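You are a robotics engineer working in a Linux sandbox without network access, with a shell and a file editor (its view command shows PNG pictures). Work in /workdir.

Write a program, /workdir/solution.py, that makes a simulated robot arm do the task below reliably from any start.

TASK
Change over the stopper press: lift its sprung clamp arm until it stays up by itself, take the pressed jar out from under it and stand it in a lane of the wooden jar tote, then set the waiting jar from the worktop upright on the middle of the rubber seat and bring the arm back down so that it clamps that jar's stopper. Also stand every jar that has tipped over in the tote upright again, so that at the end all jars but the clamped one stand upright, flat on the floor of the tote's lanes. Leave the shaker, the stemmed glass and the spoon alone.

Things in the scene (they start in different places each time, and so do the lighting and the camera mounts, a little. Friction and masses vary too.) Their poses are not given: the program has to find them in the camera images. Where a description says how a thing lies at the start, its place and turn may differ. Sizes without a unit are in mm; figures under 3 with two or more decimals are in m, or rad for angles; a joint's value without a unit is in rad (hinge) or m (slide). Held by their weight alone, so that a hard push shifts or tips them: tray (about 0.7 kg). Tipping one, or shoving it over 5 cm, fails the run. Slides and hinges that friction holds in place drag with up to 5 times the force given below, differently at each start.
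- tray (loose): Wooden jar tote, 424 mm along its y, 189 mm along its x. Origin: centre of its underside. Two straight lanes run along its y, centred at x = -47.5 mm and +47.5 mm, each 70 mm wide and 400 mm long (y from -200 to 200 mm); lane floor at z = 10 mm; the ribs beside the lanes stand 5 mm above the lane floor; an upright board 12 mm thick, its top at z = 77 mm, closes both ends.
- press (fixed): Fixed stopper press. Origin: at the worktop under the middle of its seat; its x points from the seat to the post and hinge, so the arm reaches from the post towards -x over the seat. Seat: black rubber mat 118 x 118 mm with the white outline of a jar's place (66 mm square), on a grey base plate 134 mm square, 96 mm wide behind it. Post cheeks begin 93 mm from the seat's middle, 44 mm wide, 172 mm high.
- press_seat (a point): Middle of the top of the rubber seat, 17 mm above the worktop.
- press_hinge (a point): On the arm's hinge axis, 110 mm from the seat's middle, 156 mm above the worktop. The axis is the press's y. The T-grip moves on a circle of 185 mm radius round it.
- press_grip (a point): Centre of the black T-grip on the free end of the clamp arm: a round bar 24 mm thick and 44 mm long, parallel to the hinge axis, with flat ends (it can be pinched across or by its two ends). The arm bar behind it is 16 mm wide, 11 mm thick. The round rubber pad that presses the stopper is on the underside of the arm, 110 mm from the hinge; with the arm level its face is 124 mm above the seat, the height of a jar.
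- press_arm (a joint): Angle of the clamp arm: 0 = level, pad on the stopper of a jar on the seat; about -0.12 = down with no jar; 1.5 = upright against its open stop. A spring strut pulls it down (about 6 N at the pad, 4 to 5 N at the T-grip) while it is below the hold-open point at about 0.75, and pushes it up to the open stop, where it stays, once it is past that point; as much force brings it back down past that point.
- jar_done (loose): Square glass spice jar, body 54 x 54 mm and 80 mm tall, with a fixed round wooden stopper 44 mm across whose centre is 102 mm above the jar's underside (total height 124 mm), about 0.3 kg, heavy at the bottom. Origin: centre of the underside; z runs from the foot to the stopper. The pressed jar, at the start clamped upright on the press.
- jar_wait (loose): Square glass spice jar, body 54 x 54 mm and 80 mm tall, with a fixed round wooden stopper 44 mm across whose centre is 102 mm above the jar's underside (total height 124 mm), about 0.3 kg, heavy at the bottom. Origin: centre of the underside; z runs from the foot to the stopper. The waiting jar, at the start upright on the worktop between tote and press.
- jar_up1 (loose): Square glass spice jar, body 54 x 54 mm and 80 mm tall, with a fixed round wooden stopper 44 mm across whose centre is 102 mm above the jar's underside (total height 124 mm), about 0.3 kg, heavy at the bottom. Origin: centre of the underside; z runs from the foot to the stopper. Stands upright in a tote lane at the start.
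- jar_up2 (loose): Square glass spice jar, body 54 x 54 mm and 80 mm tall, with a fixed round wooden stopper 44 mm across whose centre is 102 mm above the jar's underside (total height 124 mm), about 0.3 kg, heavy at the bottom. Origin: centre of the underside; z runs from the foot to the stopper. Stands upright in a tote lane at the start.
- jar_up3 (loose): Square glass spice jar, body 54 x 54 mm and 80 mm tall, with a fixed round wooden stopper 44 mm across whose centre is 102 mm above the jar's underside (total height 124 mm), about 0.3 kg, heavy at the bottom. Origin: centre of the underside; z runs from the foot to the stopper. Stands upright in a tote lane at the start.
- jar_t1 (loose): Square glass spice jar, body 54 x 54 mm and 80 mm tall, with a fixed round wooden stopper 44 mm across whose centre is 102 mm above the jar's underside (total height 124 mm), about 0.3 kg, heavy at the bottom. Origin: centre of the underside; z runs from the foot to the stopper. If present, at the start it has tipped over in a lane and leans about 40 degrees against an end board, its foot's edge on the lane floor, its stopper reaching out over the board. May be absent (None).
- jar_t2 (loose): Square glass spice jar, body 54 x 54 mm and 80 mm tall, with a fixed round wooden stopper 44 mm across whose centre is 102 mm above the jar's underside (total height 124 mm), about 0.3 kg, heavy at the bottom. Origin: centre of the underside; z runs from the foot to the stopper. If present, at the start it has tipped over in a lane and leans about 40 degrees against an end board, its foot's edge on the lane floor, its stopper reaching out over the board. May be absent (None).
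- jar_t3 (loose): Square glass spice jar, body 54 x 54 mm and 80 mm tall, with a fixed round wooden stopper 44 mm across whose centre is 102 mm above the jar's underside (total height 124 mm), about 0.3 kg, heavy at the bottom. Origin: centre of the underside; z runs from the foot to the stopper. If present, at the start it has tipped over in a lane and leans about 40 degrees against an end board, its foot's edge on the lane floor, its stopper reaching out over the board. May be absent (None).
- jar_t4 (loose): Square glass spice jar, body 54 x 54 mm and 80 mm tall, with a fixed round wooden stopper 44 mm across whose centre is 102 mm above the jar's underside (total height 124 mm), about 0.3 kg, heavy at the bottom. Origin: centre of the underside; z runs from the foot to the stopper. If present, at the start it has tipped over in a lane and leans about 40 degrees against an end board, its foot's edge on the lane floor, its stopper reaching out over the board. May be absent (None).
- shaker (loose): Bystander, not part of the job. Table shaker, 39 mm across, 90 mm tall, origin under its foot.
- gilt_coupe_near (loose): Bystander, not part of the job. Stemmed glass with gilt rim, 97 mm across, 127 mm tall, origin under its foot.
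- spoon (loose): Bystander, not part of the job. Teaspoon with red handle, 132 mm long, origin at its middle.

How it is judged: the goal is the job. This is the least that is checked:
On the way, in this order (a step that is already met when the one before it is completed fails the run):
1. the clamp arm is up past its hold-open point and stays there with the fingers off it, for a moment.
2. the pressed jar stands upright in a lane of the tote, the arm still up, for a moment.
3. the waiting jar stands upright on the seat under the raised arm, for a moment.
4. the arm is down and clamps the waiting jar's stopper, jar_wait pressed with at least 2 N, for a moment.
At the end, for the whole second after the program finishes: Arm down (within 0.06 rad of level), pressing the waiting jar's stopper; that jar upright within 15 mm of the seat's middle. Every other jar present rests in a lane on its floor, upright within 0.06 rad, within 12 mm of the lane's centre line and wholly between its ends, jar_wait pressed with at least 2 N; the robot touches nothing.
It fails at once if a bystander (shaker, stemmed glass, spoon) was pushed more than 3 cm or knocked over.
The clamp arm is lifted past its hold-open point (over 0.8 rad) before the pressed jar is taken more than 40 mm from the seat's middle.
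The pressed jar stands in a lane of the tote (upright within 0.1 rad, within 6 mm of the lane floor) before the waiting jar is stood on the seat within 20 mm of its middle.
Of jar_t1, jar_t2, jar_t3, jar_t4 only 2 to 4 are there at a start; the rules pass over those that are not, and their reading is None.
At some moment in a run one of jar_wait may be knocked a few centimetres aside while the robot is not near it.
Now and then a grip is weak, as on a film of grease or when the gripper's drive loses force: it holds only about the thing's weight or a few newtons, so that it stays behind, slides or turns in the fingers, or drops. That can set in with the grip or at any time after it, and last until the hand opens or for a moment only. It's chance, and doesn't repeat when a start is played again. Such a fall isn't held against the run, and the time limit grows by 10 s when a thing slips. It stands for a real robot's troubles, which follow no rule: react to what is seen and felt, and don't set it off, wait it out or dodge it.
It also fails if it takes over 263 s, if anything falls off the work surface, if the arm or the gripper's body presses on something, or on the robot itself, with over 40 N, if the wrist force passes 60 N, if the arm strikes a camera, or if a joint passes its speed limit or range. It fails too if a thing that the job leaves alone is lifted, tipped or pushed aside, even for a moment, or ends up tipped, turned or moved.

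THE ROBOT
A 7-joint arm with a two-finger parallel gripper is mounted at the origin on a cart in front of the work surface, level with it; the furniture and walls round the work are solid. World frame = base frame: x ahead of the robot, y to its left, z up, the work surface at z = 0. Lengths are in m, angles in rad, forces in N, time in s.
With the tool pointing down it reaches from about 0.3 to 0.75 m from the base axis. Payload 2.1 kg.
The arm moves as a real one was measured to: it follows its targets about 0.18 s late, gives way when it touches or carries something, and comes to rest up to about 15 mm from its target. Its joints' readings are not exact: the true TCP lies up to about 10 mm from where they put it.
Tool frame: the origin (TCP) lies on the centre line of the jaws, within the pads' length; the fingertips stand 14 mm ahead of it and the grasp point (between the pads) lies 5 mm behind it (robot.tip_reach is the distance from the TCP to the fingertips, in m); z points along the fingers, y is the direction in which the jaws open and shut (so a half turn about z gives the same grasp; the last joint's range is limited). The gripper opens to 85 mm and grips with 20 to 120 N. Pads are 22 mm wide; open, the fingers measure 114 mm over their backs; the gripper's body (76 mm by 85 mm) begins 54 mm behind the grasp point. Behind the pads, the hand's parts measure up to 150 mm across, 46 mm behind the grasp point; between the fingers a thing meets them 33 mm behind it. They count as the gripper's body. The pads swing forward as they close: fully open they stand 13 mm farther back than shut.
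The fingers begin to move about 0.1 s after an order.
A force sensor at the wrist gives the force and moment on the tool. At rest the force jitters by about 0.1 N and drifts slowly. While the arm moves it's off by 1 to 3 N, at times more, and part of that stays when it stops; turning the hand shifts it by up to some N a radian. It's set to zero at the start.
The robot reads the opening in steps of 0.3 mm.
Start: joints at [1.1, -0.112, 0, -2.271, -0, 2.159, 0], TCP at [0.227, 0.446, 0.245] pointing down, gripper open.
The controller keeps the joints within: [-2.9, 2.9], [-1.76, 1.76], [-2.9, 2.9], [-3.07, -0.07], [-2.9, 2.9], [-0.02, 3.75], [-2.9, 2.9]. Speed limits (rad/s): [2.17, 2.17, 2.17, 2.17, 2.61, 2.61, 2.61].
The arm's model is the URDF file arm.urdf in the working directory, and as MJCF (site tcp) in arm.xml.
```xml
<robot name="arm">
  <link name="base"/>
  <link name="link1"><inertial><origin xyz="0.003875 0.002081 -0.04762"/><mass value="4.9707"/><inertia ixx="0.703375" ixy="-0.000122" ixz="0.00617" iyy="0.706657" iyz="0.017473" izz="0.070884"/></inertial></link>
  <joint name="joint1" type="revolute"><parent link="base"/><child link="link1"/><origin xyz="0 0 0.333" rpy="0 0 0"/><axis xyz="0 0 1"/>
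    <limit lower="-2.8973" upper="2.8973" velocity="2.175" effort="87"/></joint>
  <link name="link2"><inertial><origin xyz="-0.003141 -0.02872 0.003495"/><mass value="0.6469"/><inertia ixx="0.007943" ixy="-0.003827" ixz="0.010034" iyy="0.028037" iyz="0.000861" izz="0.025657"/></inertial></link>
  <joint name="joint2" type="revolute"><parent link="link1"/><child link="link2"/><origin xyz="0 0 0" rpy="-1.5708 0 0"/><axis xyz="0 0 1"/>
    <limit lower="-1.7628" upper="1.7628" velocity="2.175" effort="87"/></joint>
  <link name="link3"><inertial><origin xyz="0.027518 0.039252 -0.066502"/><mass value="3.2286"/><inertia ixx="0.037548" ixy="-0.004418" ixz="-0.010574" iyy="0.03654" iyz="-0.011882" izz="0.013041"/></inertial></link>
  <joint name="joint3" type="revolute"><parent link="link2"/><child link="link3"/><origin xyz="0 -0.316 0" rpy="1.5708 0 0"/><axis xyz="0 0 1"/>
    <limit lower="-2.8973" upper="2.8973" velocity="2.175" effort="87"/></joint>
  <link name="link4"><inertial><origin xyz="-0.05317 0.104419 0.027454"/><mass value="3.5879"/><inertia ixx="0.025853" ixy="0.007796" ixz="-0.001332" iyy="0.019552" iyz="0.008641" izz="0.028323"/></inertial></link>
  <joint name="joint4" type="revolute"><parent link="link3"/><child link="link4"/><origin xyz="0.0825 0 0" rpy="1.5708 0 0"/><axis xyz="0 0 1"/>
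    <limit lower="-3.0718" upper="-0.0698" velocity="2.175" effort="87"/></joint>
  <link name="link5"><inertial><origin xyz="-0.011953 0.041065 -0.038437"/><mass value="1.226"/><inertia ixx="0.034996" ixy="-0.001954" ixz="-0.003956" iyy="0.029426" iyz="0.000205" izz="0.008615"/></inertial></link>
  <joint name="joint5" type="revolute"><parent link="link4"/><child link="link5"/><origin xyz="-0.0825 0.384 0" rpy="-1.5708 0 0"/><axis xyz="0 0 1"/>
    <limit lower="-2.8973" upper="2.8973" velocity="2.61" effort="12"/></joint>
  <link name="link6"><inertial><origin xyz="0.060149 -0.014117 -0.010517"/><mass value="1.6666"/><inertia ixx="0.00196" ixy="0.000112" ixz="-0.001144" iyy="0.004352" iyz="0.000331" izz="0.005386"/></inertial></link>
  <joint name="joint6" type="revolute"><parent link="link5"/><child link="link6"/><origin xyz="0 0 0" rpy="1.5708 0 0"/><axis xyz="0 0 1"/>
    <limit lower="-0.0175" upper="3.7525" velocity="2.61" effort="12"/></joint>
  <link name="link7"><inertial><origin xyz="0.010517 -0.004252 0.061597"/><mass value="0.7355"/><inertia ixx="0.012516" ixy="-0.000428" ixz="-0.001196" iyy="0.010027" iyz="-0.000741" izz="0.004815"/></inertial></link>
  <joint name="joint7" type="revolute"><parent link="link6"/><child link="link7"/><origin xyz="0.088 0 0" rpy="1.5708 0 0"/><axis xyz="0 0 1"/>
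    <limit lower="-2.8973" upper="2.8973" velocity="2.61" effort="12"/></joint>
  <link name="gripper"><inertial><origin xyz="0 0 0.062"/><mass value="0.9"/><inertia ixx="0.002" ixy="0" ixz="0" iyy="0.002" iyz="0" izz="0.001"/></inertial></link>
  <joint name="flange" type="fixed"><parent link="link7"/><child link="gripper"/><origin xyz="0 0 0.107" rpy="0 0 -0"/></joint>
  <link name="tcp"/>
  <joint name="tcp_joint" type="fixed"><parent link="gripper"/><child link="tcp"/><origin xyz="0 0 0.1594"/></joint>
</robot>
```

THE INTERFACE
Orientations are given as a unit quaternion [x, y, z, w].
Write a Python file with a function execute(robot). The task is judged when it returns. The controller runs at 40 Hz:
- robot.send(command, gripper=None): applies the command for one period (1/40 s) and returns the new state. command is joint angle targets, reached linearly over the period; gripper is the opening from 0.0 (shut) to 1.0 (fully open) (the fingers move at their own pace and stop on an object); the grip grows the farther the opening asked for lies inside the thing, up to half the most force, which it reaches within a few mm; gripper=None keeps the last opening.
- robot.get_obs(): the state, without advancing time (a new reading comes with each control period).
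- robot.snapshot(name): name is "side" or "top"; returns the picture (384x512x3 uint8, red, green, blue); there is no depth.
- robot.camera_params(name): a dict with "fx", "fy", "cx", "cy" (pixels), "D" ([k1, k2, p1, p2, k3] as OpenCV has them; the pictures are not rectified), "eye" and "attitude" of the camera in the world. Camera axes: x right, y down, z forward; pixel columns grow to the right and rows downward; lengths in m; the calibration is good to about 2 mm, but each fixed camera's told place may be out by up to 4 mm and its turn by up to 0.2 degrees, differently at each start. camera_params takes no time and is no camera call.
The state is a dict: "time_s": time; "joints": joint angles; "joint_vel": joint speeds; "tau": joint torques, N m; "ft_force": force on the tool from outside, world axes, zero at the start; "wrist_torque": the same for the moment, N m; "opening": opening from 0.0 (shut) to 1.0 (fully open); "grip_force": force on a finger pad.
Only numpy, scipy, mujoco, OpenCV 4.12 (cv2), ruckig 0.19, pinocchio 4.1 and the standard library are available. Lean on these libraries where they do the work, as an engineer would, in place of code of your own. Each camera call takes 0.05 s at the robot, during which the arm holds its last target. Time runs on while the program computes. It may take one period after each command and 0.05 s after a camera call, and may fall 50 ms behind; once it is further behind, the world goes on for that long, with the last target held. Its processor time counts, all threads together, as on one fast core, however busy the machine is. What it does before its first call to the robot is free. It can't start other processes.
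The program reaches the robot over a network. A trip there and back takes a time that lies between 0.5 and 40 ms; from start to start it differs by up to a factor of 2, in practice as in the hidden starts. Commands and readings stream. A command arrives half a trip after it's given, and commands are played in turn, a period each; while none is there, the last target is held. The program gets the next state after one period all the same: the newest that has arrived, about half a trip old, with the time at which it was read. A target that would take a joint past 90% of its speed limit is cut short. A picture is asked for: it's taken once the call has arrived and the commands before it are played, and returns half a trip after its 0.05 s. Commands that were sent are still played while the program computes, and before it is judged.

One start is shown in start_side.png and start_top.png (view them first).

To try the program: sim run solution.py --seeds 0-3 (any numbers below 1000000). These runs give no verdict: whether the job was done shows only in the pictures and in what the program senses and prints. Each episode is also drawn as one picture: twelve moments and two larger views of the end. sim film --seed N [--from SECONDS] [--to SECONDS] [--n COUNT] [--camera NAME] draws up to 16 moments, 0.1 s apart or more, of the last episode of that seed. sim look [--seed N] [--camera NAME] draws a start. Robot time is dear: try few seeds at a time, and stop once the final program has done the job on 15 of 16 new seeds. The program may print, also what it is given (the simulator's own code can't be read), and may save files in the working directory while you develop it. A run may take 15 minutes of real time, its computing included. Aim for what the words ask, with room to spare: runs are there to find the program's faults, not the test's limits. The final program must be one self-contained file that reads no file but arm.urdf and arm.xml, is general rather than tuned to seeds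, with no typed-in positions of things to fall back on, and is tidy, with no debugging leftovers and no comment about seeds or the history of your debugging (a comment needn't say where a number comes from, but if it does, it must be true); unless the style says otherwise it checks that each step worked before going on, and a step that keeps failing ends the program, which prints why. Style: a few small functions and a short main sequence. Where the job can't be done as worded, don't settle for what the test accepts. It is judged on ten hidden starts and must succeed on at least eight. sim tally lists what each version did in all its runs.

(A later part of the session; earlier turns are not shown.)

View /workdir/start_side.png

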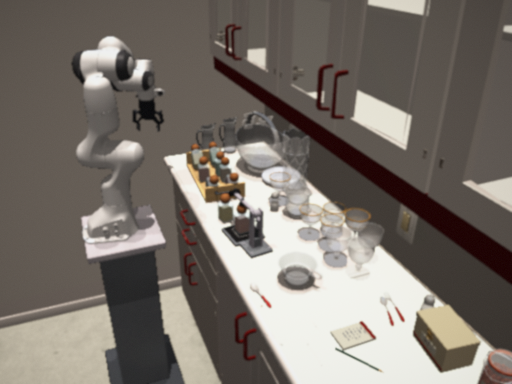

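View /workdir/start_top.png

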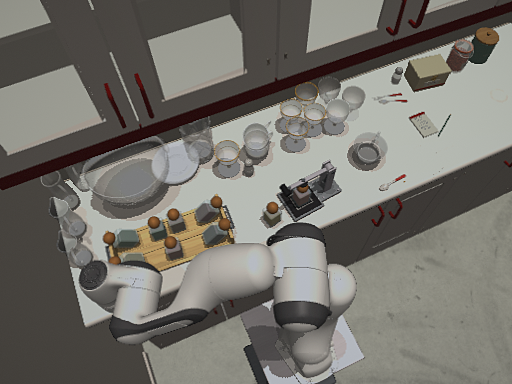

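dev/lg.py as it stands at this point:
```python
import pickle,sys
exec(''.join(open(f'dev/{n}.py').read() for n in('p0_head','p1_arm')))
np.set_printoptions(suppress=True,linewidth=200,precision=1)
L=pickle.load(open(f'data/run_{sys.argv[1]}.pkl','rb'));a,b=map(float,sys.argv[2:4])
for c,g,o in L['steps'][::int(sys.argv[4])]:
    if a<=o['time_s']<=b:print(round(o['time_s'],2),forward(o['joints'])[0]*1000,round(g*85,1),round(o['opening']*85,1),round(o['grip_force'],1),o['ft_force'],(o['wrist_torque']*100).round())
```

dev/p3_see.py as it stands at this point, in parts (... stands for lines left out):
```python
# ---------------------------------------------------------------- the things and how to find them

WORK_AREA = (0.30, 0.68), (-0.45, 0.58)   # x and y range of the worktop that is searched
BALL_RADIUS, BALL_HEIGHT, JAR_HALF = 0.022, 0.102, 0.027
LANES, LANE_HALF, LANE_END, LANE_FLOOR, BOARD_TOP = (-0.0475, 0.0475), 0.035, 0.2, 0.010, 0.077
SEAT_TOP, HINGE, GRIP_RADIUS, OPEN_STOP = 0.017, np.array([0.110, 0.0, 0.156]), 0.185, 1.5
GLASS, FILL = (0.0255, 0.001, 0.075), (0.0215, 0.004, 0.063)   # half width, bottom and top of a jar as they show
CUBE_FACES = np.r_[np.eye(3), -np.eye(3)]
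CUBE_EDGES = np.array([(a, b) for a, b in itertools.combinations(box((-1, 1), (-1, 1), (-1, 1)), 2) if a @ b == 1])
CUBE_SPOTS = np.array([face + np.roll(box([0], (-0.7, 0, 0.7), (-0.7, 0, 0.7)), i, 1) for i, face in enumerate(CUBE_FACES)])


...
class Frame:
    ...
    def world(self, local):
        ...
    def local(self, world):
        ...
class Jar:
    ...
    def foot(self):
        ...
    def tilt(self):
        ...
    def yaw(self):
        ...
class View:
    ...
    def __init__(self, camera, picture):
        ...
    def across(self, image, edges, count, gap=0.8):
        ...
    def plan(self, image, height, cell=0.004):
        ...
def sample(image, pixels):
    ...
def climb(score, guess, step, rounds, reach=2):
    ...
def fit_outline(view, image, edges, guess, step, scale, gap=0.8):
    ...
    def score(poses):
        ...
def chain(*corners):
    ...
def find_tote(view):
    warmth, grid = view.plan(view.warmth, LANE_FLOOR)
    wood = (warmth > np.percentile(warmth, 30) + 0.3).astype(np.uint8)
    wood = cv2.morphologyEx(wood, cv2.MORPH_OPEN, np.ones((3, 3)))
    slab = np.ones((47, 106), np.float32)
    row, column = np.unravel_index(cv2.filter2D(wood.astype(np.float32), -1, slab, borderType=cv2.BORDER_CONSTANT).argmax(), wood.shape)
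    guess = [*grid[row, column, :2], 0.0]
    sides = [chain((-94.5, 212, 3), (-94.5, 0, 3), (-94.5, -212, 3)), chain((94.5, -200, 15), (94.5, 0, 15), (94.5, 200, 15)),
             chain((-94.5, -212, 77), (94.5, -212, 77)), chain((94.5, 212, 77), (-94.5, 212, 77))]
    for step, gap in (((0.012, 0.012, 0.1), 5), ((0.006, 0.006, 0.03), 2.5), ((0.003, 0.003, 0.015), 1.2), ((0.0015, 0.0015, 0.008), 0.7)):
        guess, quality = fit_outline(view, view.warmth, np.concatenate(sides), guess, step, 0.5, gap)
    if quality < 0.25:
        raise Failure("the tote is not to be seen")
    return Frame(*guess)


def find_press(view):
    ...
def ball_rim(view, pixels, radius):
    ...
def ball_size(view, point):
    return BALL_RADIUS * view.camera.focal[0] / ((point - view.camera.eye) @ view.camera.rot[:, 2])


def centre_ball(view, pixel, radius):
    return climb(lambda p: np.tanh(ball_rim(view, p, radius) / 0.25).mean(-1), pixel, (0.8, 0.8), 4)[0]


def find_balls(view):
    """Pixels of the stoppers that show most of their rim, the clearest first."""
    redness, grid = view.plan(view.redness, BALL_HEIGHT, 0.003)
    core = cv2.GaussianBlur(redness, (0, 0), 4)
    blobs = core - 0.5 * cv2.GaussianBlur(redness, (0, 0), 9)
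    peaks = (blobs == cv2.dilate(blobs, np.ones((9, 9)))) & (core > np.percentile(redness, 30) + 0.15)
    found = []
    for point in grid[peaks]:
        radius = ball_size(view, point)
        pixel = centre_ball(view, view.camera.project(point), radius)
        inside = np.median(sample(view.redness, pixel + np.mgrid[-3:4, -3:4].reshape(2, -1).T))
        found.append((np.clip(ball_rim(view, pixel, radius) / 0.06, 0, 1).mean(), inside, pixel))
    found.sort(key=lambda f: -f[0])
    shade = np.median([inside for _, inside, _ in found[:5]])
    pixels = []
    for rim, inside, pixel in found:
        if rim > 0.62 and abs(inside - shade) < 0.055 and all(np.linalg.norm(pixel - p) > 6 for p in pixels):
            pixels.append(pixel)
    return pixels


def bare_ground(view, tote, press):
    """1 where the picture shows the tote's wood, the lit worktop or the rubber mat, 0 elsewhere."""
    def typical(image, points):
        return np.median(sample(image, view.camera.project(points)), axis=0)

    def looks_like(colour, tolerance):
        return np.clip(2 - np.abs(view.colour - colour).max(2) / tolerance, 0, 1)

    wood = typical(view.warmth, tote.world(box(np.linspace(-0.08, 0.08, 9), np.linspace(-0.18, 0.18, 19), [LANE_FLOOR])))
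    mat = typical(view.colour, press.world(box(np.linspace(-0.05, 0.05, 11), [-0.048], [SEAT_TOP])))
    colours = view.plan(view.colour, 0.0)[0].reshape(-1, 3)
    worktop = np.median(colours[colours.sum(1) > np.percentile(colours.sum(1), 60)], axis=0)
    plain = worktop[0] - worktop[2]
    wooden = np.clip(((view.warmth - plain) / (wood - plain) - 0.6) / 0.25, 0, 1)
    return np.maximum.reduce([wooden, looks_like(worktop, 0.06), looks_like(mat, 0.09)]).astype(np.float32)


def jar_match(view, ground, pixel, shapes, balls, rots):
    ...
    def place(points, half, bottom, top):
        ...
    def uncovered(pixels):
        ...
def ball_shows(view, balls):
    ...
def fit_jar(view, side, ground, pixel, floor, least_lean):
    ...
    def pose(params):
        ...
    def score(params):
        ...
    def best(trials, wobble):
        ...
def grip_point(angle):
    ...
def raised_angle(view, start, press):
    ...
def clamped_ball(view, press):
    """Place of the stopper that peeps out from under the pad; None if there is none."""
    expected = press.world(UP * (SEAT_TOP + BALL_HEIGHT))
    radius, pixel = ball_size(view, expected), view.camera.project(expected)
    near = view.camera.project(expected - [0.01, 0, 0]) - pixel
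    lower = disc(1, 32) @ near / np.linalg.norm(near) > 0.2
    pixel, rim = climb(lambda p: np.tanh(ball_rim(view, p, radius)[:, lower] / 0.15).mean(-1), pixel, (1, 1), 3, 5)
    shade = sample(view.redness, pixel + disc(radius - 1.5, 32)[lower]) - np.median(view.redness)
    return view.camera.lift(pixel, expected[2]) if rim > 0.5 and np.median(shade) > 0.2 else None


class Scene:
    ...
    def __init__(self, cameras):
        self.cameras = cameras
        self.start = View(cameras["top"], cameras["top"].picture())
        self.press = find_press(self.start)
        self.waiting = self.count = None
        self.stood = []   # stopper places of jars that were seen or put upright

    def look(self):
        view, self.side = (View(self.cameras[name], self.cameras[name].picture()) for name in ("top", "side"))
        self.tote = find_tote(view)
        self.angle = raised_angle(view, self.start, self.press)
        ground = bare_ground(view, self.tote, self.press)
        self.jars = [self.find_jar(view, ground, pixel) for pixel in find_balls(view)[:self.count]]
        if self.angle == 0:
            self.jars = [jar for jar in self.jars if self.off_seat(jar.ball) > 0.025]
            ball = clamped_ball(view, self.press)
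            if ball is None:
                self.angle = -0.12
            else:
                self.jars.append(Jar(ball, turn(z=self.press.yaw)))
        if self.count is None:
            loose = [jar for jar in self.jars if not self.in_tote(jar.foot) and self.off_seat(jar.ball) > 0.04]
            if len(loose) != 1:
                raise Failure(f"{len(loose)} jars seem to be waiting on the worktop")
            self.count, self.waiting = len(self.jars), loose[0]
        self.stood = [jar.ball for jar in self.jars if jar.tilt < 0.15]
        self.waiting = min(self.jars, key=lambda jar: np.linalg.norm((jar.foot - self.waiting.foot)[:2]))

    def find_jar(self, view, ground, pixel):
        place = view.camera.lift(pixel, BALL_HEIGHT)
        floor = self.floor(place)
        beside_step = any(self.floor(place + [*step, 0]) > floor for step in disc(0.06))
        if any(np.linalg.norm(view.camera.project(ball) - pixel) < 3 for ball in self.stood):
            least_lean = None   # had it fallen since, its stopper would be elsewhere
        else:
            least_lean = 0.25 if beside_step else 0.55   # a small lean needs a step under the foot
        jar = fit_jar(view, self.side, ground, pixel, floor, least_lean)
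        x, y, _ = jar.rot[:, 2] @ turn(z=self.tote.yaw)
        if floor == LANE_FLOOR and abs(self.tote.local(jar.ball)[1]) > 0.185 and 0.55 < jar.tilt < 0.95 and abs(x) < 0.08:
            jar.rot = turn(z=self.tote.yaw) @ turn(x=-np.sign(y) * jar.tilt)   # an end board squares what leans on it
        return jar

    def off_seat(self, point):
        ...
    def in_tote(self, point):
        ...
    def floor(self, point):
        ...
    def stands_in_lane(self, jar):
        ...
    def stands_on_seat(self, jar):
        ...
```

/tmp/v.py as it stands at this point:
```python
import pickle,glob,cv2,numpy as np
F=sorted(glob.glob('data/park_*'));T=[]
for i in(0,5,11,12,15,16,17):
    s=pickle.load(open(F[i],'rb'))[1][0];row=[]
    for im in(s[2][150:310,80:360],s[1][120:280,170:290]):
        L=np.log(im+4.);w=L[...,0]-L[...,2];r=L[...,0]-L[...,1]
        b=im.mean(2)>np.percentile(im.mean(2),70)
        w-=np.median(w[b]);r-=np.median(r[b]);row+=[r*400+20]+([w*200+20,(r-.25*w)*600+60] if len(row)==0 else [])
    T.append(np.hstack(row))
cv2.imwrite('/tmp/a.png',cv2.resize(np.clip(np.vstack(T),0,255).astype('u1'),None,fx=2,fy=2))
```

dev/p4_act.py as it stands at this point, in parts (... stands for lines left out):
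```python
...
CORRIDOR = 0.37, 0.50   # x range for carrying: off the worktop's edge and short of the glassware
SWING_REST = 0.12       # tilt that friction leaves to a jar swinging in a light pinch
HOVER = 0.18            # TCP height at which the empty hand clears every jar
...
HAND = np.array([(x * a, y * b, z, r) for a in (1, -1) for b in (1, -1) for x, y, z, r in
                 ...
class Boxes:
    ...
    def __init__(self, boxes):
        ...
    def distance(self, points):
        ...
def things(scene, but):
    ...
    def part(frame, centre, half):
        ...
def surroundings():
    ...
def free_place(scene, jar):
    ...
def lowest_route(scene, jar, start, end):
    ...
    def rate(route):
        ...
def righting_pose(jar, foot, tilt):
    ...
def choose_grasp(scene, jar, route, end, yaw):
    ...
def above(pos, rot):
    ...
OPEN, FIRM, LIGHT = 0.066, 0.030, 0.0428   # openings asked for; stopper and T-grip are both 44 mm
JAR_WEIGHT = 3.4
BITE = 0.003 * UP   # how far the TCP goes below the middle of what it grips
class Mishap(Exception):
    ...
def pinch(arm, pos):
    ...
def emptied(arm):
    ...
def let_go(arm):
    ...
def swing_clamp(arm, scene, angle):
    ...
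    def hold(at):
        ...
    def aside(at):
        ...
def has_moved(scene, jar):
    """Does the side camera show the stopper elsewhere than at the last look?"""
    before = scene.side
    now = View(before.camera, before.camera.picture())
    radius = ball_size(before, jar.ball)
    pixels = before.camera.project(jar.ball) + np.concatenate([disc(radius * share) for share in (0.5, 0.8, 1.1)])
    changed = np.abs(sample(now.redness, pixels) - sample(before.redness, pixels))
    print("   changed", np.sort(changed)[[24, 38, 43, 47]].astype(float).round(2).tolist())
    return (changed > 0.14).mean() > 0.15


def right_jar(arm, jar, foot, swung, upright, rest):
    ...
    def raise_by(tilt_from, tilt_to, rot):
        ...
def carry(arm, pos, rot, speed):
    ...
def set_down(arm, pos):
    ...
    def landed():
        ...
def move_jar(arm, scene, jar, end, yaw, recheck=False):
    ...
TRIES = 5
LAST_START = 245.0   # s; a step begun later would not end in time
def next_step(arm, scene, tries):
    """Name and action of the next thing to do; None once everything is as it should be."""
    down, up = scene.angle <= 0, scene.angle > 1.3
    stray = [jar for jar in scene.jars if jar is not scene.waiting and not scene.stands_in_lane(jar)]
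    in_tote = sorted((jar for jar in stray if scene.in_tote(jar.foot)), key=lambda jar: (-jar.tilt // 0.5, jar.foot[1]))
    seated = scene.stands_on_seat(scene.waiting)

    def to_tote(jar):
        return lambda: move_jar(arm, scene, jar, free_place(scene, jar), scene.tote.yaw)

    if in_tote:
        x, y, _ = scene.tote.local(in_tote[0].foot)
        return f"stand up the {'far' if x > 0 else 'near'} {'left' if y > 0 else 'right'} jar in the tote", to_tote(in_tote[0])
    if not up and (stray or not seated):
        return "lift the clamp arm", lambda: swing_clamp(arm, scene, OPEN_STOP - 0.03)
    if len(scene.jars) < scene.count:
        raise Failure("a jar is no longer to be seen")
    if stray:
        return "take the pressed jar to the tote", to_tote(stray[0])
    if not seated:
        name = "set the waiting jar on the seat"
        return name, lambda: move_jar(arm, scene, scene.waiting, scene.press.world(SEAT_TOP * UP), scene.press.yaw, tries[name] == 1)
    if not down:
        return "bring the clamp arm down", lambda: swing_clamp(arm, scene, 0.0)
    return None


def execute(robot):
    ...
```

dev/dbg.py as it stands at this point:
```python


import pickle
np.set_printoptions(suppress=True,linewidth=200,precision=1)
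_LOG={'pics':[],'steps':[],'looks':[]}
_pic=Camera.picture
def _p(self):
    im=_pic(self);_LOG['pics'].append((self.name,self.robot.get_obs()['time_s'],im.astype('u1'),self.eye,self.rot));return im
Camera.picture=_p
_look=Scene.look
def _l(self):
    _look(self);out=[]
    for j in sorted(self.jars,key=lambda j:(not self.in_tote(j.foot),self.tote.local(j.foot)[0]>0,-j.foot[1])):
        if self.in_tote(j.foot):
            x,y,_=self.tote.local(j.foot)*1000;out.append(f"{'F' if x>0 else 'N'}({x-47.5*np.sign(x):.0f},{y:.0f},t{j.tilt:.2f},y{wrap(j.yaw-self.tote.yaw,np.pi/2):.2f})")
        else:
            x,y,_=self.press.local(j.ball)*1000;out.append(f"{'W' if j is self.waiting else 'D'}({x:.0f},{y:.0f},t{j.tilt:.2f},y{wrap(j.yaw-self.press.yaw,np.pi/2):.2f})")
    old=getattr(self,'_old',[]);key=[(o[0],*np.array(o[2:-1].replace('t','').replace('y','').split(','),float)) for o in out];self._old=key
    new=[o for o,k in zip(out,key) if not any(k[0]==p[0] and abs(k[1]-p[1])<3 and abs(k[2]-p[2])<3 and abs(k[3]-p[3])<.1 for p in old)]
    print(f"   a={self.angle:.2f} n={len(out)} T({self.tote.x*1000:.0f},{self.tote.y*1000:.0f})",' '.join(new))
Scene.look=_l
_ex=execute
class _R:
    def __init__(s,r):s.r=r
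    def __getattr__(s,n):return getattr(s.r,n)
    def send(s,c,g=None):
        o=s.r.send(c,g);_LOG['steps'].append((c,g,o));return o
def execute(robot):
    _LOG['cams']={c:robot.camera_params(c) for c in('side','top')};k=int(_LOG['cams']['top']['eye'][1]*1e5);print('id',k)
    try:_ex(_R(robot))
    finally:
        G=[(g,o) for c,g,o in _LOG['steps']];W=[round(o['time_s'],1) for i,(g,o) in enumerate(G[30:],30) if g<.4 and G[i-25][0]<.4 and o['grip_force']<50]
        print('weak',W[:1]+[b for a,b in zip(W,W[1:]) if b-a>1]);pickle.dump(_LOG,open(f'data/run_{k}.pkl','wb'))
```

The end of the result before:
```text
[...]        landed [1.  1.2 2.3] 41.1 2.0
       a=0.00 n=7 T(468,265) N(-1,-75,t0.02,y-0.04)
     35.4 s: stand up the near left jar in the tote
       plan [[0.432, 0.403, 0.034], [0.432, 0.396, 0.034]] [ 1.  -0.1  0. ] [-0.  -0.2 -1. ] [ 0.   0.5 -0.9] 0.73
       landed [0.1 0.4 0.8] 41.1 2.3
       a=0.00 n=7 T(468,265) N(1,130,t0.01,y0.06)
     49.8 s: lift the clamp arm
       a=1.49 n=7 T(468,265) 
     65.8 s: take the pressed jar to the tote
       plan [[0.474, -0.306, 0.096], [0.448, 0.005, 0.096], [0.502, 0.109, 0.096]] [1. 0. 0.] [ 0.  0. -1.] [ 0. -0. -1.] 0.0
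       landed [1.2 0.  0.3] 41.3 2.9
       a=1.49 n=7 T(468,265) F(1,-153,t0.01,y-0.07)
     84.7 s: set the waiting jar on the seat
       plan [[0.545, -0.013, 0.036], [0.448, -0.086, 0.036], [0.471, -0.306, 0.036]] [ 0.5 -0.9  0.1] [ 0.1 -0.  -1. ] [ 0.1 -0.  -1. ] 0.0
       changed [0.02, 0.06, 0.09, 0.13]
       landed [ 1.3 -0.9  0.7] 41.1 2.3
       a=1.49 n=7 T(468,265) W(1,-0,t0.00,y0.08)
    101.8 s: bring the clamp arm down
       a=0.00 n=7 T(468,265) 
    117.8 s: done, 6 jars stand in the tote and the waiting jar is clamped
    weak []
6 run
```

```bash
cd /workdir; cat > /tmp/cb.py <<'E'
import pickle,sys,glob
src=''.join(open(f'dev/{n}.py').read() for n in('p0_head','p1_arm','p2_cal','p3_see'))
exec(src.replace("    return view.camera.lift(pixel, expected[2]) if","    print(f'rim {rim:.2f} shade {np.median(shade):.2f}',end=' ');PX[:]=pixel\n    return view.camera.lift(pixel, expected[2]) if"));PX=np.zeros(2)
class Fake:
    def __init__(s,c):s.c=c
    def camera_params(s,n):return s.c[n]
T=[]
for f in sorted(glob.glob('data/run_*')):
    L=pickle.load(open(f,'rb'));P=[p for p in L['pics'][11:] if p[0]=='top'];c=Camera(Fake(L['cams']),'top');c.eye,c.rot=P[0][3:5]
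    pr=find_press(View(c,P[0][2].astype('f4')));print(f,end=' ')
    for p in [P[0],P[-1]]+([p for p in P if 128<p[1]<131] if '22314' in f else []):
        v=View(c,p[2].astype('f4'));b=clamped_ball(v,pr);print(None if b is None else (pr.local(b)[:2]*1000).round(),end=' | ')
        x,y=PX.astype(int)-14;im=cv2.resize(np.hstack([p[2][y:y+28,x:x+28,::-1],np.dstack([np.clip(v.redness[y:y+28,x:x+28]*400+30,0,255).astype('u1')]*3)]),None,fx=6,fy=6,interpolation=cv2.INTER_NEAREST)
        cv2.circle(im,((PX-[x,y]+.5)*6).astype(int),37,(0,255,0));T.append(im)
    print()
T=T[-25:]
cv2.imwrite('/tmp/a.png',np.vstack([np.hstack(T[i:i+5]) for i in range(0,25,5)]))
E
python /tmp/cb.py
```

View /tmp/a.png

```text
data/run_19664.pkl rim 0.84 shade 0.29 [3. 1.] | rim 0.87 shade 0.25 [2. 5.] | 
data/run_20053.pkl rim 0.72 shade 0.23 [4. 5.] | rim 0.84 shade 0.26 [-0.  1.] | 
data/run_20113.pkl rim 0.90 shade 0.22 [5. 5.] | rim 0.94 shade 0.23 [ 1. -0.] | 
data/run_20409.pkl rim 0.99 shade 0.36 [ 1. -3.] | rim 0.99 shade 0.37 [-2. -1.] | 
data/run_20554.pkl rim 0.98 shade 0.40 [0. 4.] | rim 0.99 shade 0.41 [1. 1.] | 
data/run_20788.pkl rim 0.97 shade 0.38 [5. 5.] | rim 0.98 shade 0.41 [-2. -2.] | 
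data/run_20970.pkl rim 0.99 shade 0.33 [ 2. -2.] | rim 0.99 shade 0.33 [2. 2.] | 
data/run_20987.pkl rim 0.98 shade 0.34 [1. 2.] | rim 0.99 shade 0.35 [-0. -0.] | 
data/run_21098.pkl rim 0.92 shade 0.44 [-4.  3.] | rim 0.99 shade 0.45 [-1. -1.] | 
data/run_21334.pkl rim 0.92 shade 0.30 [1. 3.] | rim 0.98 shade 0.31 [2. 1.] | 
data/run_21443.pkl rim 0.99 shade 0.35 [4. 2.] | rim 0.99 shade 0.35 [ 1. -2.] | 
data/run_22314.pkl rim 0.85 shade 0.24 [ 4. -1.] | rim 0.85 shade 0.20 [1. 1.] | rim 0.87 shade 0.18 None |
```

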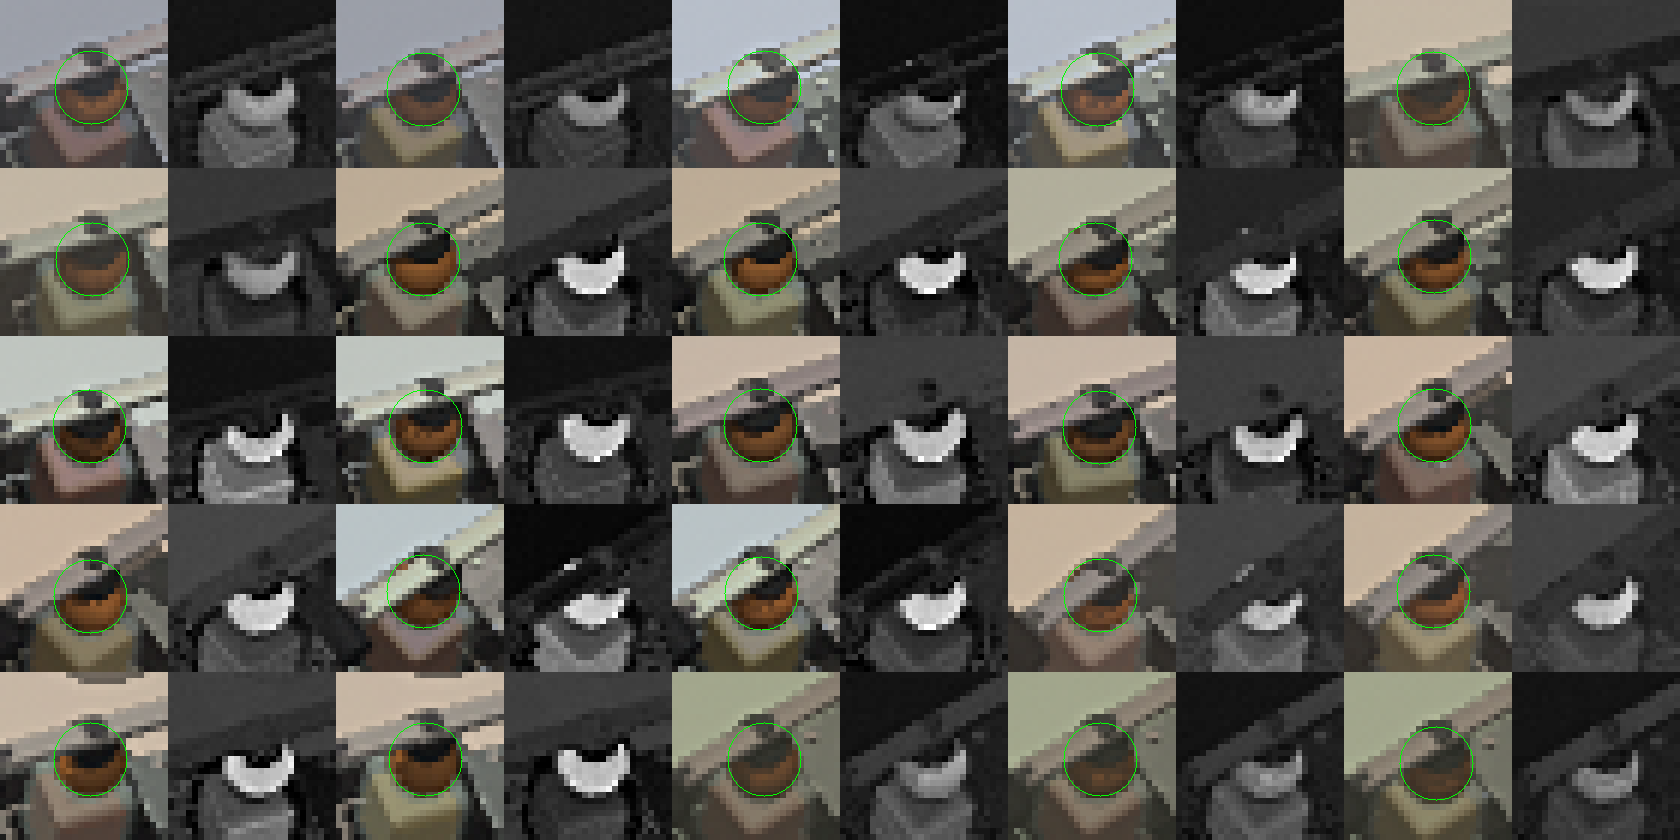

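```bash
cd /workdir; cat > dev/ed.py <<'E'
def sub(f,*prs):
    s=open(f).read()
    for a,b in prs:
        assert a in s,a
        s=s.replace(a,b)
    open(f,'w').write(s)
def between(f,a,b,new):
    s=open(f).read();i=s.index(a);j=s.index(b,i);open(f,'w').write(s[:i]+new+s[j:])
E
python - <<'E'
exec(open('dev/ed.py').read())
f='dev/p3_see.py'
between(f,"    pixels = []\n    for rim, inside","def bare_ground",'''    rated = sorted(((rim - 5 * max(abs(inside - shade) - 0.03, 0), pixel) for rim, inside, pixel in found), key=lambda r: -r[0])
    pixels = []
    for quality, pixel in rated:
        if quality > least and all(np.linalg.norm(pixel - p) > 6 for p in pixels):
            pixels.append(pixel)
    return pixels


''')
between(f,"    def look(self)","    def find_jar",'''    def look(self):
        view, self.side = (View(self.cameras[name], self.cameras[name].picture()) for name in ("top", "side"))
        self.tote = find_tote(view)
        self.angle = raised_angle(view, self.start, self.press)
        pixels, clamped = find_balls(view, 0.45 if self.count else 0.78), []
        if self.angle == 0:
            pixels = [pixel for pixel in pixels if self.off_seat(view.camera.lift(pixel, SEAT_TOP + BALL_HEIGHT)) > 0.025]
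            ball = clamped_ball(view, self.press)
            clamped = [] if ball is None else [Jar(ball, turn(z=self.press.yaw))]
        self.count = self.count or len(pixels) + 1
        ground = bare_ground(view, self.tote, self.press)
        self.jars = [self.find_jar(view, ground, pixel) for pixel in pixels[:self.count - len(clamped)]] + clamped
        if self.angle == 0 and not clamped and len(self.jars) == self.count:
            self.angle = EMPTY_STOP
        self.stood = [jar.ball for jar in self.jars if jar.tilt < 0.15]
        self.follow_waiting()

    def follow_waiting(self):
        """The waiting jar is at first the one on the bare worktop, then the one nearest to where it last was."""
        outside = [jar for jar in self.jars if not self.in_tote(jar.foot)]
        if self.waiting is None:
            loose = [jar for jar in outside if self.off_seat(jar.ball) > 0.04]
            if len(loose) != 1:
                raise Failure(f"{len(loose)} jars seem to be waiting on the worktop")
            self.waiting = loose[0]
        elif outside:
            self.waiting = min(outside, key=lambda jar: np.linalg.norm((jar.foot - self.waiting.foot)[:2]))

''')
sub(f,("def find_balls(view):\n    \"\"\"Pixels of the stoppers that show most of their rim, the clearest first.","def find_balls(view, least):\n    \"\"\"Pixels of what has a stopper's rim and colour to at least this degree, the clearest first."),
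("np.percentile(redness, 30) + 0.15","np.percentile(redness, 30) + 0.11"),("np.percentile(warmth, 30) + 0.3","np.percentile(warmth, 30) + 0.24"),
("rim > 0.5 and np.median(shade) > 0.2","rim > 0.5 and np.median(shade) > 0.1"),
("SEAT_TOP, HINGE, GRIP_RADIUS, OPEN_STOP = 0.017, np.array([0.110, 0.0, 0.156]), 0.185, 1.5","SEAT_TOP, HINGE, GRIP_RADIUS = 0.017, np.array([0.110, 0.0, 0.156]), 0.185\nEMPTY_STOP, OPEN_STOP = -0.12, 1.5"))
sub('dev/p4_act.py',("changed > 0.14","changed > 0.11"),
("    seated = scene.stands_on_seat(scene.waiting)","    seen = any(jar is scene.waiting for jar in scene.jars)\n    seated = seen and scene.stands_on_seat(scene.waiting)"),
("    if len(scene.jars) < scene.count:","    if len(scene.jars) < scene.count or not seen:"))
E
cat > dev/inj.py <<'E'


# fault injection: let go of the k-th hold some seconds after it began
class _I(_R):
    def __init__(s,r):s.r=r;s.t0=None;s.plan=None;s.done=set()
    def send(s,c,g=None):
        t=s.r.get_obs()['time_s']
        if g>.6:s.t0=None
        elif s.t0 is None:
            s.t0=t;name=_NAME[0];s.plan=None
            for key,lo,hi in INJ:
                if key in name and key not in s.done:s.done.add(key);s.plan=t+_RNG.uniform(lo,hi);print(f'   INJECT after {s.plan-t:.1f}');break
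        on=s.t0 is not None and s.plan and s.plan<t<s.plan+.45
        o=_R.send(s,c,.62 if on else g)
        if on and t>s.plan+.25:o=dict(o,opening=.35)
        return o
_NAME=[''];_ns=next_step
def next_step(*a):
    r=_ns(*a)
    if r:_NAME[0]=r[0]
    return r
def execute(robot):
    global _RNG
    _LOG['cams']={c:robot.camera_params(c) for c in('side','top')};k=int(_LOG['cams']['top']['eye'][1]*1e5);print('id',k);_RNG=np.random.default_rng(k)
    try:_ex(_I(robot))
    finally:pickle.dump(_LOG,open(f'data/run_{k}.pkl','wb'))
E
cat > dev/goi.sh <<'E'
cd /workdir; cat dev/p[0-4]_*.py dev/dbg.py dev/inj.py > dev/run.py; echo "INJ=$2" >> dev/run.py; sim run dev/run.py --seeds $1 | grep -v -e drawn -e printed -e changed -e calibrated
E
sh dev/goi.sh 20-23 "[('stand up',.7,1.5),('pressed',3.6,5.6),('waiting',1.8,3.)]"
```

```text
seed 20: ran (137.11 s, 2.17 s of it while the program computed)
  peaks (forces smoothed over 0.04 s; joint_speed as a share of its limit): {'wrist_N': 10.9, 'joint_speed': 0.67}
    id 22258
       a=0.00 n=8 T(463,205) N(2,-7,t0.01,y-0.08) N(-4,-126,t0.80,y0.00) F(-0,125,t0.80,y0.00) F(-1,39,t0.02,y-0.08) F(-1,-41,t0.02,y-0.11) F(1,-126,t0.75,y0.00) W(-153,75,t0.00,y-0.02) D(2,1,t0.00,y0.00)
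     19.5 s: stand up the near right jar in the tote
       plan [[0.412, 0.071, 0.034], [0.416, 0.121, 0.034]] [1. 0. 0.] [-0.   0.4 -0.9] [ 0.  -0.4 -0.9] 0.8
       INJECT after 1.5
             the jar slipped out
       a=0.00 n=8 T(463,205) N(-3,-123,t0.06,y-0.17)
     31.9 s: stand up the far right jar in the tote
       plan [[0.511, 0.072, 0.034], [0.511, 0.087, 0.034]] [1. 0. 0.] [-0.   0.4 -0.9] [ 0.  -0.3 -0.9] 0.74
       landed [-0.  -0.6  9.6] 41.1 1.9
       a=0.00 n=8 T(463,205) F(0,-37,t0.03,y0.00) F(-5,-131,t0.01,y0.03)
     47.2 s: stand up the far left jar in the tote
       plan [[0.51, 0.339, 0.034], [0.51, 0.332, 0.034]] [1. 0. 0.] [ 0.  -0.4 -0.9] [-0.   0.4 -0.9] 0.79
       landed [0.1 0.3 5.1] 41.1 2.4
       a=0.00 n=8 T(463,205) F(2,121,t0.02,y0.07)
     62.4 s: lift the clamp arm
       a=1.50 n=8 T(463,205) 
     77.4 s: take the pressed jar to the tote
       plan [[0.421, -0.243, 0.156], [0.415, 0.273, 0.156]] [1. 0. 0.] [ 0.  0. -1.] [ 0. -0. -1.] 0.0
       INJECT after 5.4
             the jar slipped out
       a=1.50 n=8 T(463,205) N(1,52,t0.06,y0.14) N(1,-15,t0.02,y-0.06) F(-1,-42,t0.02,y-0.13)
     92.2 s: set the waiting jar on the seat
       plan [[0.452, -0.073, 0.036], [0.42, -0.241, 0.036]] [1. 0. 0.] [ 0.  0. -1.] [ 0.  0. -1.] 0.0
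       INJECT after 2.5
             the jar slipped out
       a=1.50 n=8 T(463,205) F(0,-37,t0.02,y-0.01) W(-21,13,t0.00,y-0.07)
    104.6 s: set the waiting jar on the seat
       plan [[0.427, -0.218, 0.036], [0.42, -0.241, 0.036]] [1. 0. 0.] [ 0.  0. -1.] [ 0.  0. -1.] 0.0
       landed [-0.3 -0.1  0.8] 41.3 6.1
       a=1.50 n=8 T(463,205) W(-1,-0,t0.00,y0.01)
    119.8 s: bring the clamp arm down
       a=0.00 n=8 T(463,205) 
    135.4 s: done, 7 jars stand in the tote and the waiting jar is clamped
seed 21: ran (133.93 s, 2.14 s of it while the program computed)
  peaks (forces smoothed over 0.04 s; joint_speed as a share of its limit): {'wrist_N': 11.14, 'joint_speed': 0.67}
    id 20490
       a=0.00 n=7 T(482,276) N(0,125,t0.81,y0.00) N(-2,-3,t0.02,y-0.03) F(-2,126,t0.78,y0.00) F(-0,40,t0.01,y-0.04) F(-2,-38,t0.03,y-0.01) W(-172,-44,t0.00,y0.32) D(5,4,t0.00,y0.00)
     19.6 s: stand up the far left jar in the tote
       plan [[0.539, 0.406, 0.034], [0.54, 0.398, 0.034]] [ 1.  -0.1  0.1] [ 0.1 -0.2 -1. ] [ 0.1  0.5 -0.8] 0.78
       INJECT after 1.1
             the jar slipped out
       a=0.00 n=7 T(482,276) F(3,135,t0.56,y0.00)
     30.1 s: stand up the near left jar in the tote
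       plan [[0.446, 0.414, 0.034], [0.446, 0.406, 0.034]] [ 1.  -0.1  0. ] [-0.  -0.4 -0.9] [ 0.   0.4 -0.9] 0.8
       landed [0.1 0.4 4.3] 41.1 2.0
       a=0.00 n=7 T(482,276) N(1,126,t0.01,y0.06) W(-105,-82,t0.00,y0.38)
     45.4 s: stand up the far left jar in the tote
       plan [[0.544, 0.41, 0.034], [0.541, 0.408, 0.034]] [ 1.  -0.1  0.1] [ 0.1 -0.2 -1. ] [ 0.1  0.3 -0.9] 0.56
       landed [0.3 0.2 5.2] 41.1 2.3
       a=0.00 n=7 T(482,276) F(-2,136,t0.03,y0.16)
     58.8 s: lift the clamp arm
       a=1.50 n=7 T(482,276) 
     74.2 s: take the pressed jar to the tote
       plan [[0.473, -0.221, 0.099], [0.516, 0.12, 0.099]] [1. 0. 0.] [ 0.  0. -1.] [ 0.  0. -1.] 0.0
       INJECT after 5.5
             the jar slipped out
       a=1.50 n=7 T(482,276) F(-6,-160,t0.03,y-0.12)
     89.6 s: set the waiting jar on the seat
       plan [[0.399, -0.103, 0.036], [0.471, -0.215, 0.036]] [1. 0. 0.] [ 0.  0. -1.] [ 0. -0. -1.] 0.0
       INJECT after 2.3
             the jar slipped out
       a=1.50 n=7 T(482,276) W(-17,-17,t0.00,y0.26)
    101.8 s: set the waiting jar on the seat
       plan [[0.455, -0.196, 0.036], [0.471, -0.215, 0.036]] [1. 0. 0.] [ 0.  0. -1.] [ 0. -0. -1.] 0.0
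       landed [ 1.5 -0.9  0.6] 41.1 5.3
       a=1.50 n=7 T(482,276) W(0,1,t0.00,y-0.02)
    116.9 s: bring the clamp arm down
       a=0.00 n=7 T(482,276) 
    132.2 s: done, 6 jars stand in the tote and the waiting jar is clamped
seed 22: ran (136.95 s, 2.27 s of it while the program computed)
  peaks (forces smoothed over 0.04 s; joint_speed as a share of its limit): {'wrist_N': 11.24, 'joint_speed': 0.67}
    id 20917
       a=0.00 n=8 T(503,261) N(1,-5,t0.02,y-0.00) N(-2,-123,t0.84,y0.00) F(-2,127,t0.75,y0.00) F(2,39,t0.01,y0.03) F(-1,-44,t0.01,y0.08) F(2,-128,t0.70,y0.00) W(-163,70,t0.00,y0.37) D(-1,-0,t0.00,y0.00)
     19.5 s: stand up the far right jar in the tote
       plan [[0.555, 0.128, 0.034], [0.554, 0.142, 0.034]] [1.  0.  0.1] [ 0.1  0.2 -1. ] [ 0.1 -0.5 -0.9] 0.7
       INJECT after 1.2
             the jar slipped out
       a=0.00 n=8 T(503,261) F(3,-118,t0.01,y0.04)
     30.8 s: stand up the near right jar in the tote
       plan [[0.457, 0.127, 0.034], [0.458, 0.18, 0.034]] [1. 0. 0.] [-0.   0.4 -0.9] [ 0.  -0.4 -0.9] 0.84
       landed [ 0.5 -0.4  3.6] 41.1 1.6
       a=0.00 n=8 T(503,261) N(0,-84,t0.02,y0.03)
     46.5 s: stand up the far left jar in the tote
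       plan [[0.544, 0.397, 0.034], [0.547, 0.388, 0.034]] [1.  0.  0.1] [ 0.1 -0.4 -0.9] [ 0.1  0.3 -0.9] 0.75
       landed [ 0.5 -0.2  4.3] 41.1 2.0
       a=0.00 n=8 T(503,261) F(1,126,t0.01,y0.09)
     62.0 s: lift the clamp arm
       a=1.50 n=8 T(503,261) 
     77.5 s: take the pressed jar to the tote
       plan [[0.459, -0.237, 0.099], [0.396, -0.066, 0.099], [0.459, 0.104, 0.099]] [1. 0. 0.] [ 0.  0. -1.] [ 0. -0. -1.] 0.0
       INJECT after 5.5
             the jar slipped out
       a=1.50 n=8 T(503,261) N(4,-164,t0.02,y-0.00)
     92.6 s: set the waiting jar on the seat
       plan [[0.493, -0.066, 0.036], [0.458, -0.239, 0.036]] [1. 0. 0.] [ 0.  0. -1.] [ 0. -0. -1.] 0.0
       INJECT after 2.7
             the jar slipped out
       a=1.50 n=8 T(503,261) W(-8,0,t0.00,y0.01)
    105.2 s: set the waiting jar on the seat
       plan [[0.457, -0.232, 0.036], [0.458, -0.239, 0.036]] [1. 0. 0.] [ 0.  0. -1.] [ 0. -0. -1.] 0.0
       landed [-0.3 -0.1  7.9] 40.8 3.4
       a=1.50 n=8 T(503,261) W(-1,-2,t0.00,y-0.05)
    119.7 s: bring the clamp arm down
       a=0.00 n=8 T(503,261) 
    135.2 s: done, 7 jars stand in the tote and the waiting jar is clamped
seed 23: ran (163.02 s, 2.73 s of it while the program computed)
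  peaks (forces smoothed over 0.04 s; joint_speed as a share of its limit): {'wrist_N': 11.66, 'joint_speed': 0.67}
    id 21789
       a=0.00 n=8 T(489,226) N(-3,128,t0.73,y0.00) N(0,3,t0.01,y0.01) F(-5,130,t0.70,y0.00) F(3,35,t0.01,y0.04) F(-4,-38,t0.01,y-0.02) F(-0,-127,t0.70,y0.00) W(-202,-11,t0.00,y-0.14) D(3,1,t0.00,y0.00)
     19.7 s: stand up the far right jar in the tote
       plan [[0.525, 0.09, 0.034], [0.527, 0.108, 0.034]] [ 1.  -0.1  0.1] [ 0.1  0.2 -1. ] [ 0.1 -0.5 -0.9] 0.7
       INJECT after 1.2
             the jar slipped out
       a=0.00 n=8 T(489,226) F(-2,-34,t0.04,y0.10) F(2,-116,t0.02,y-0.03)
     31.2 s: stand up the far left jar in the tote
       plan [[0.543, 0.358, 0.034], [0.548, 0.352, 0.034]] [ 1.  -0.1  0.1] [ 0.1 -0.4 -0.9] [ 0.1  0.3 -0.9] 0.7
       landed [0.5 0.4 4. ] 41.1 2.1
       a=0.00 n=8 T(489,226) F(1,132,t0.01,y0.11) W(-196,-76,t0.00,y-0.27)
     45.5 s: stand up the near left jar in the tote
       plan [[0.451, 0.365, 0.034], [0.453, 0.358, 0.034]] [ 1.  -0.1  0. ] [-0.  -0.2 -1. ] [ 0.   0.5 -0.9] 0.73
       landed [0.8 1.  0.9] 41.6 2.7
       a=0.00 n=8 T(489,227) N(1,131,t0.01,y0.04) F(-3,-39,t0.01,y-0.02)
     60.0 s: lift the clamp arm
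       a=1.50 n=8 T(489,227) F(-2,-34,t0.04,y0.10)
     75.7 s: take the pressed jar to the tote
       plan [[0.469, -0.265, 0.096], [0.5, -0.007, 0.096], [0.429, 0.079, 0.096]] [1. 0. 0.] [ 0.  0. -1.] [ 0.  0. -1.] 0.0
       INJECT after 5.1
             the jar slipped out
       a=1.50 n=8 T(489,226) N(10,-149,t0.60,y0.00) F(-3,-38,t0.01,y-0.04) F(9,-112,t0.04,y-0.08)
     91.6 s: stand up the near right jar in the tote
       plan [[0.443, 0.081, 0.034], [0.436, 0.157, 0.034]] [-0.1 -1.   0. ] [-0. -0. -1.] [ 0.1 -0.  -1. ] 0.12
       landed [ 1.5  0.3 10. ] 40.8 2.9
       a=1.50 n=8 T(489,227) N(-8,-74,t0.08,y0.01)
    106.8 s: stand up the near right jar in the tote
       plan [[0.428, 0.158, 0.034], [0.436, 0.157, 0.034]] [1. 0. 0.] [ 0.  0. -1.] [ 0.1 -0.  -1. ] 0.08
       landed [2.  0.8 1.9] 41.1 1.7
       a=1.50 n=8 T(489,227) N(0,-71,t0.03,y0.02)
    118.5 s: set the waiting jar on the seat
       plan [[0.403, -0.064, 0.036], [0.47, -0.263, 0.036]] [1. 0. 0.] [ 0.  0. -1.] [ 0.  0. -1.] 0.0
       INJECT after 2.1
             the jar bumped into something
       a=1.50 n=8 T(489,226) W(-130,-57,t0.00,y-0.19)
    130.5 s: set the waiting jar on the seat
       plan [[0.419, -0.13, 0.036], [0.47, -0.263, 0.036]] [1. 0. 0.] [ 0.  0. -1.] [ 0.  0. -1.] 0.0
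       landed [ 0.6 -0.6  0.5] 41.1 5.3
       a=1.50 n=8 T(489,227) W(-0,-1,t0.00,y-0.01)
    145.7 s: bring the clamp arm down
       a=0.00 n=8 T(489,227) 
    161.3 s: done, 7 jars stand in the tote and the waiting jar is clamped
4 run
```

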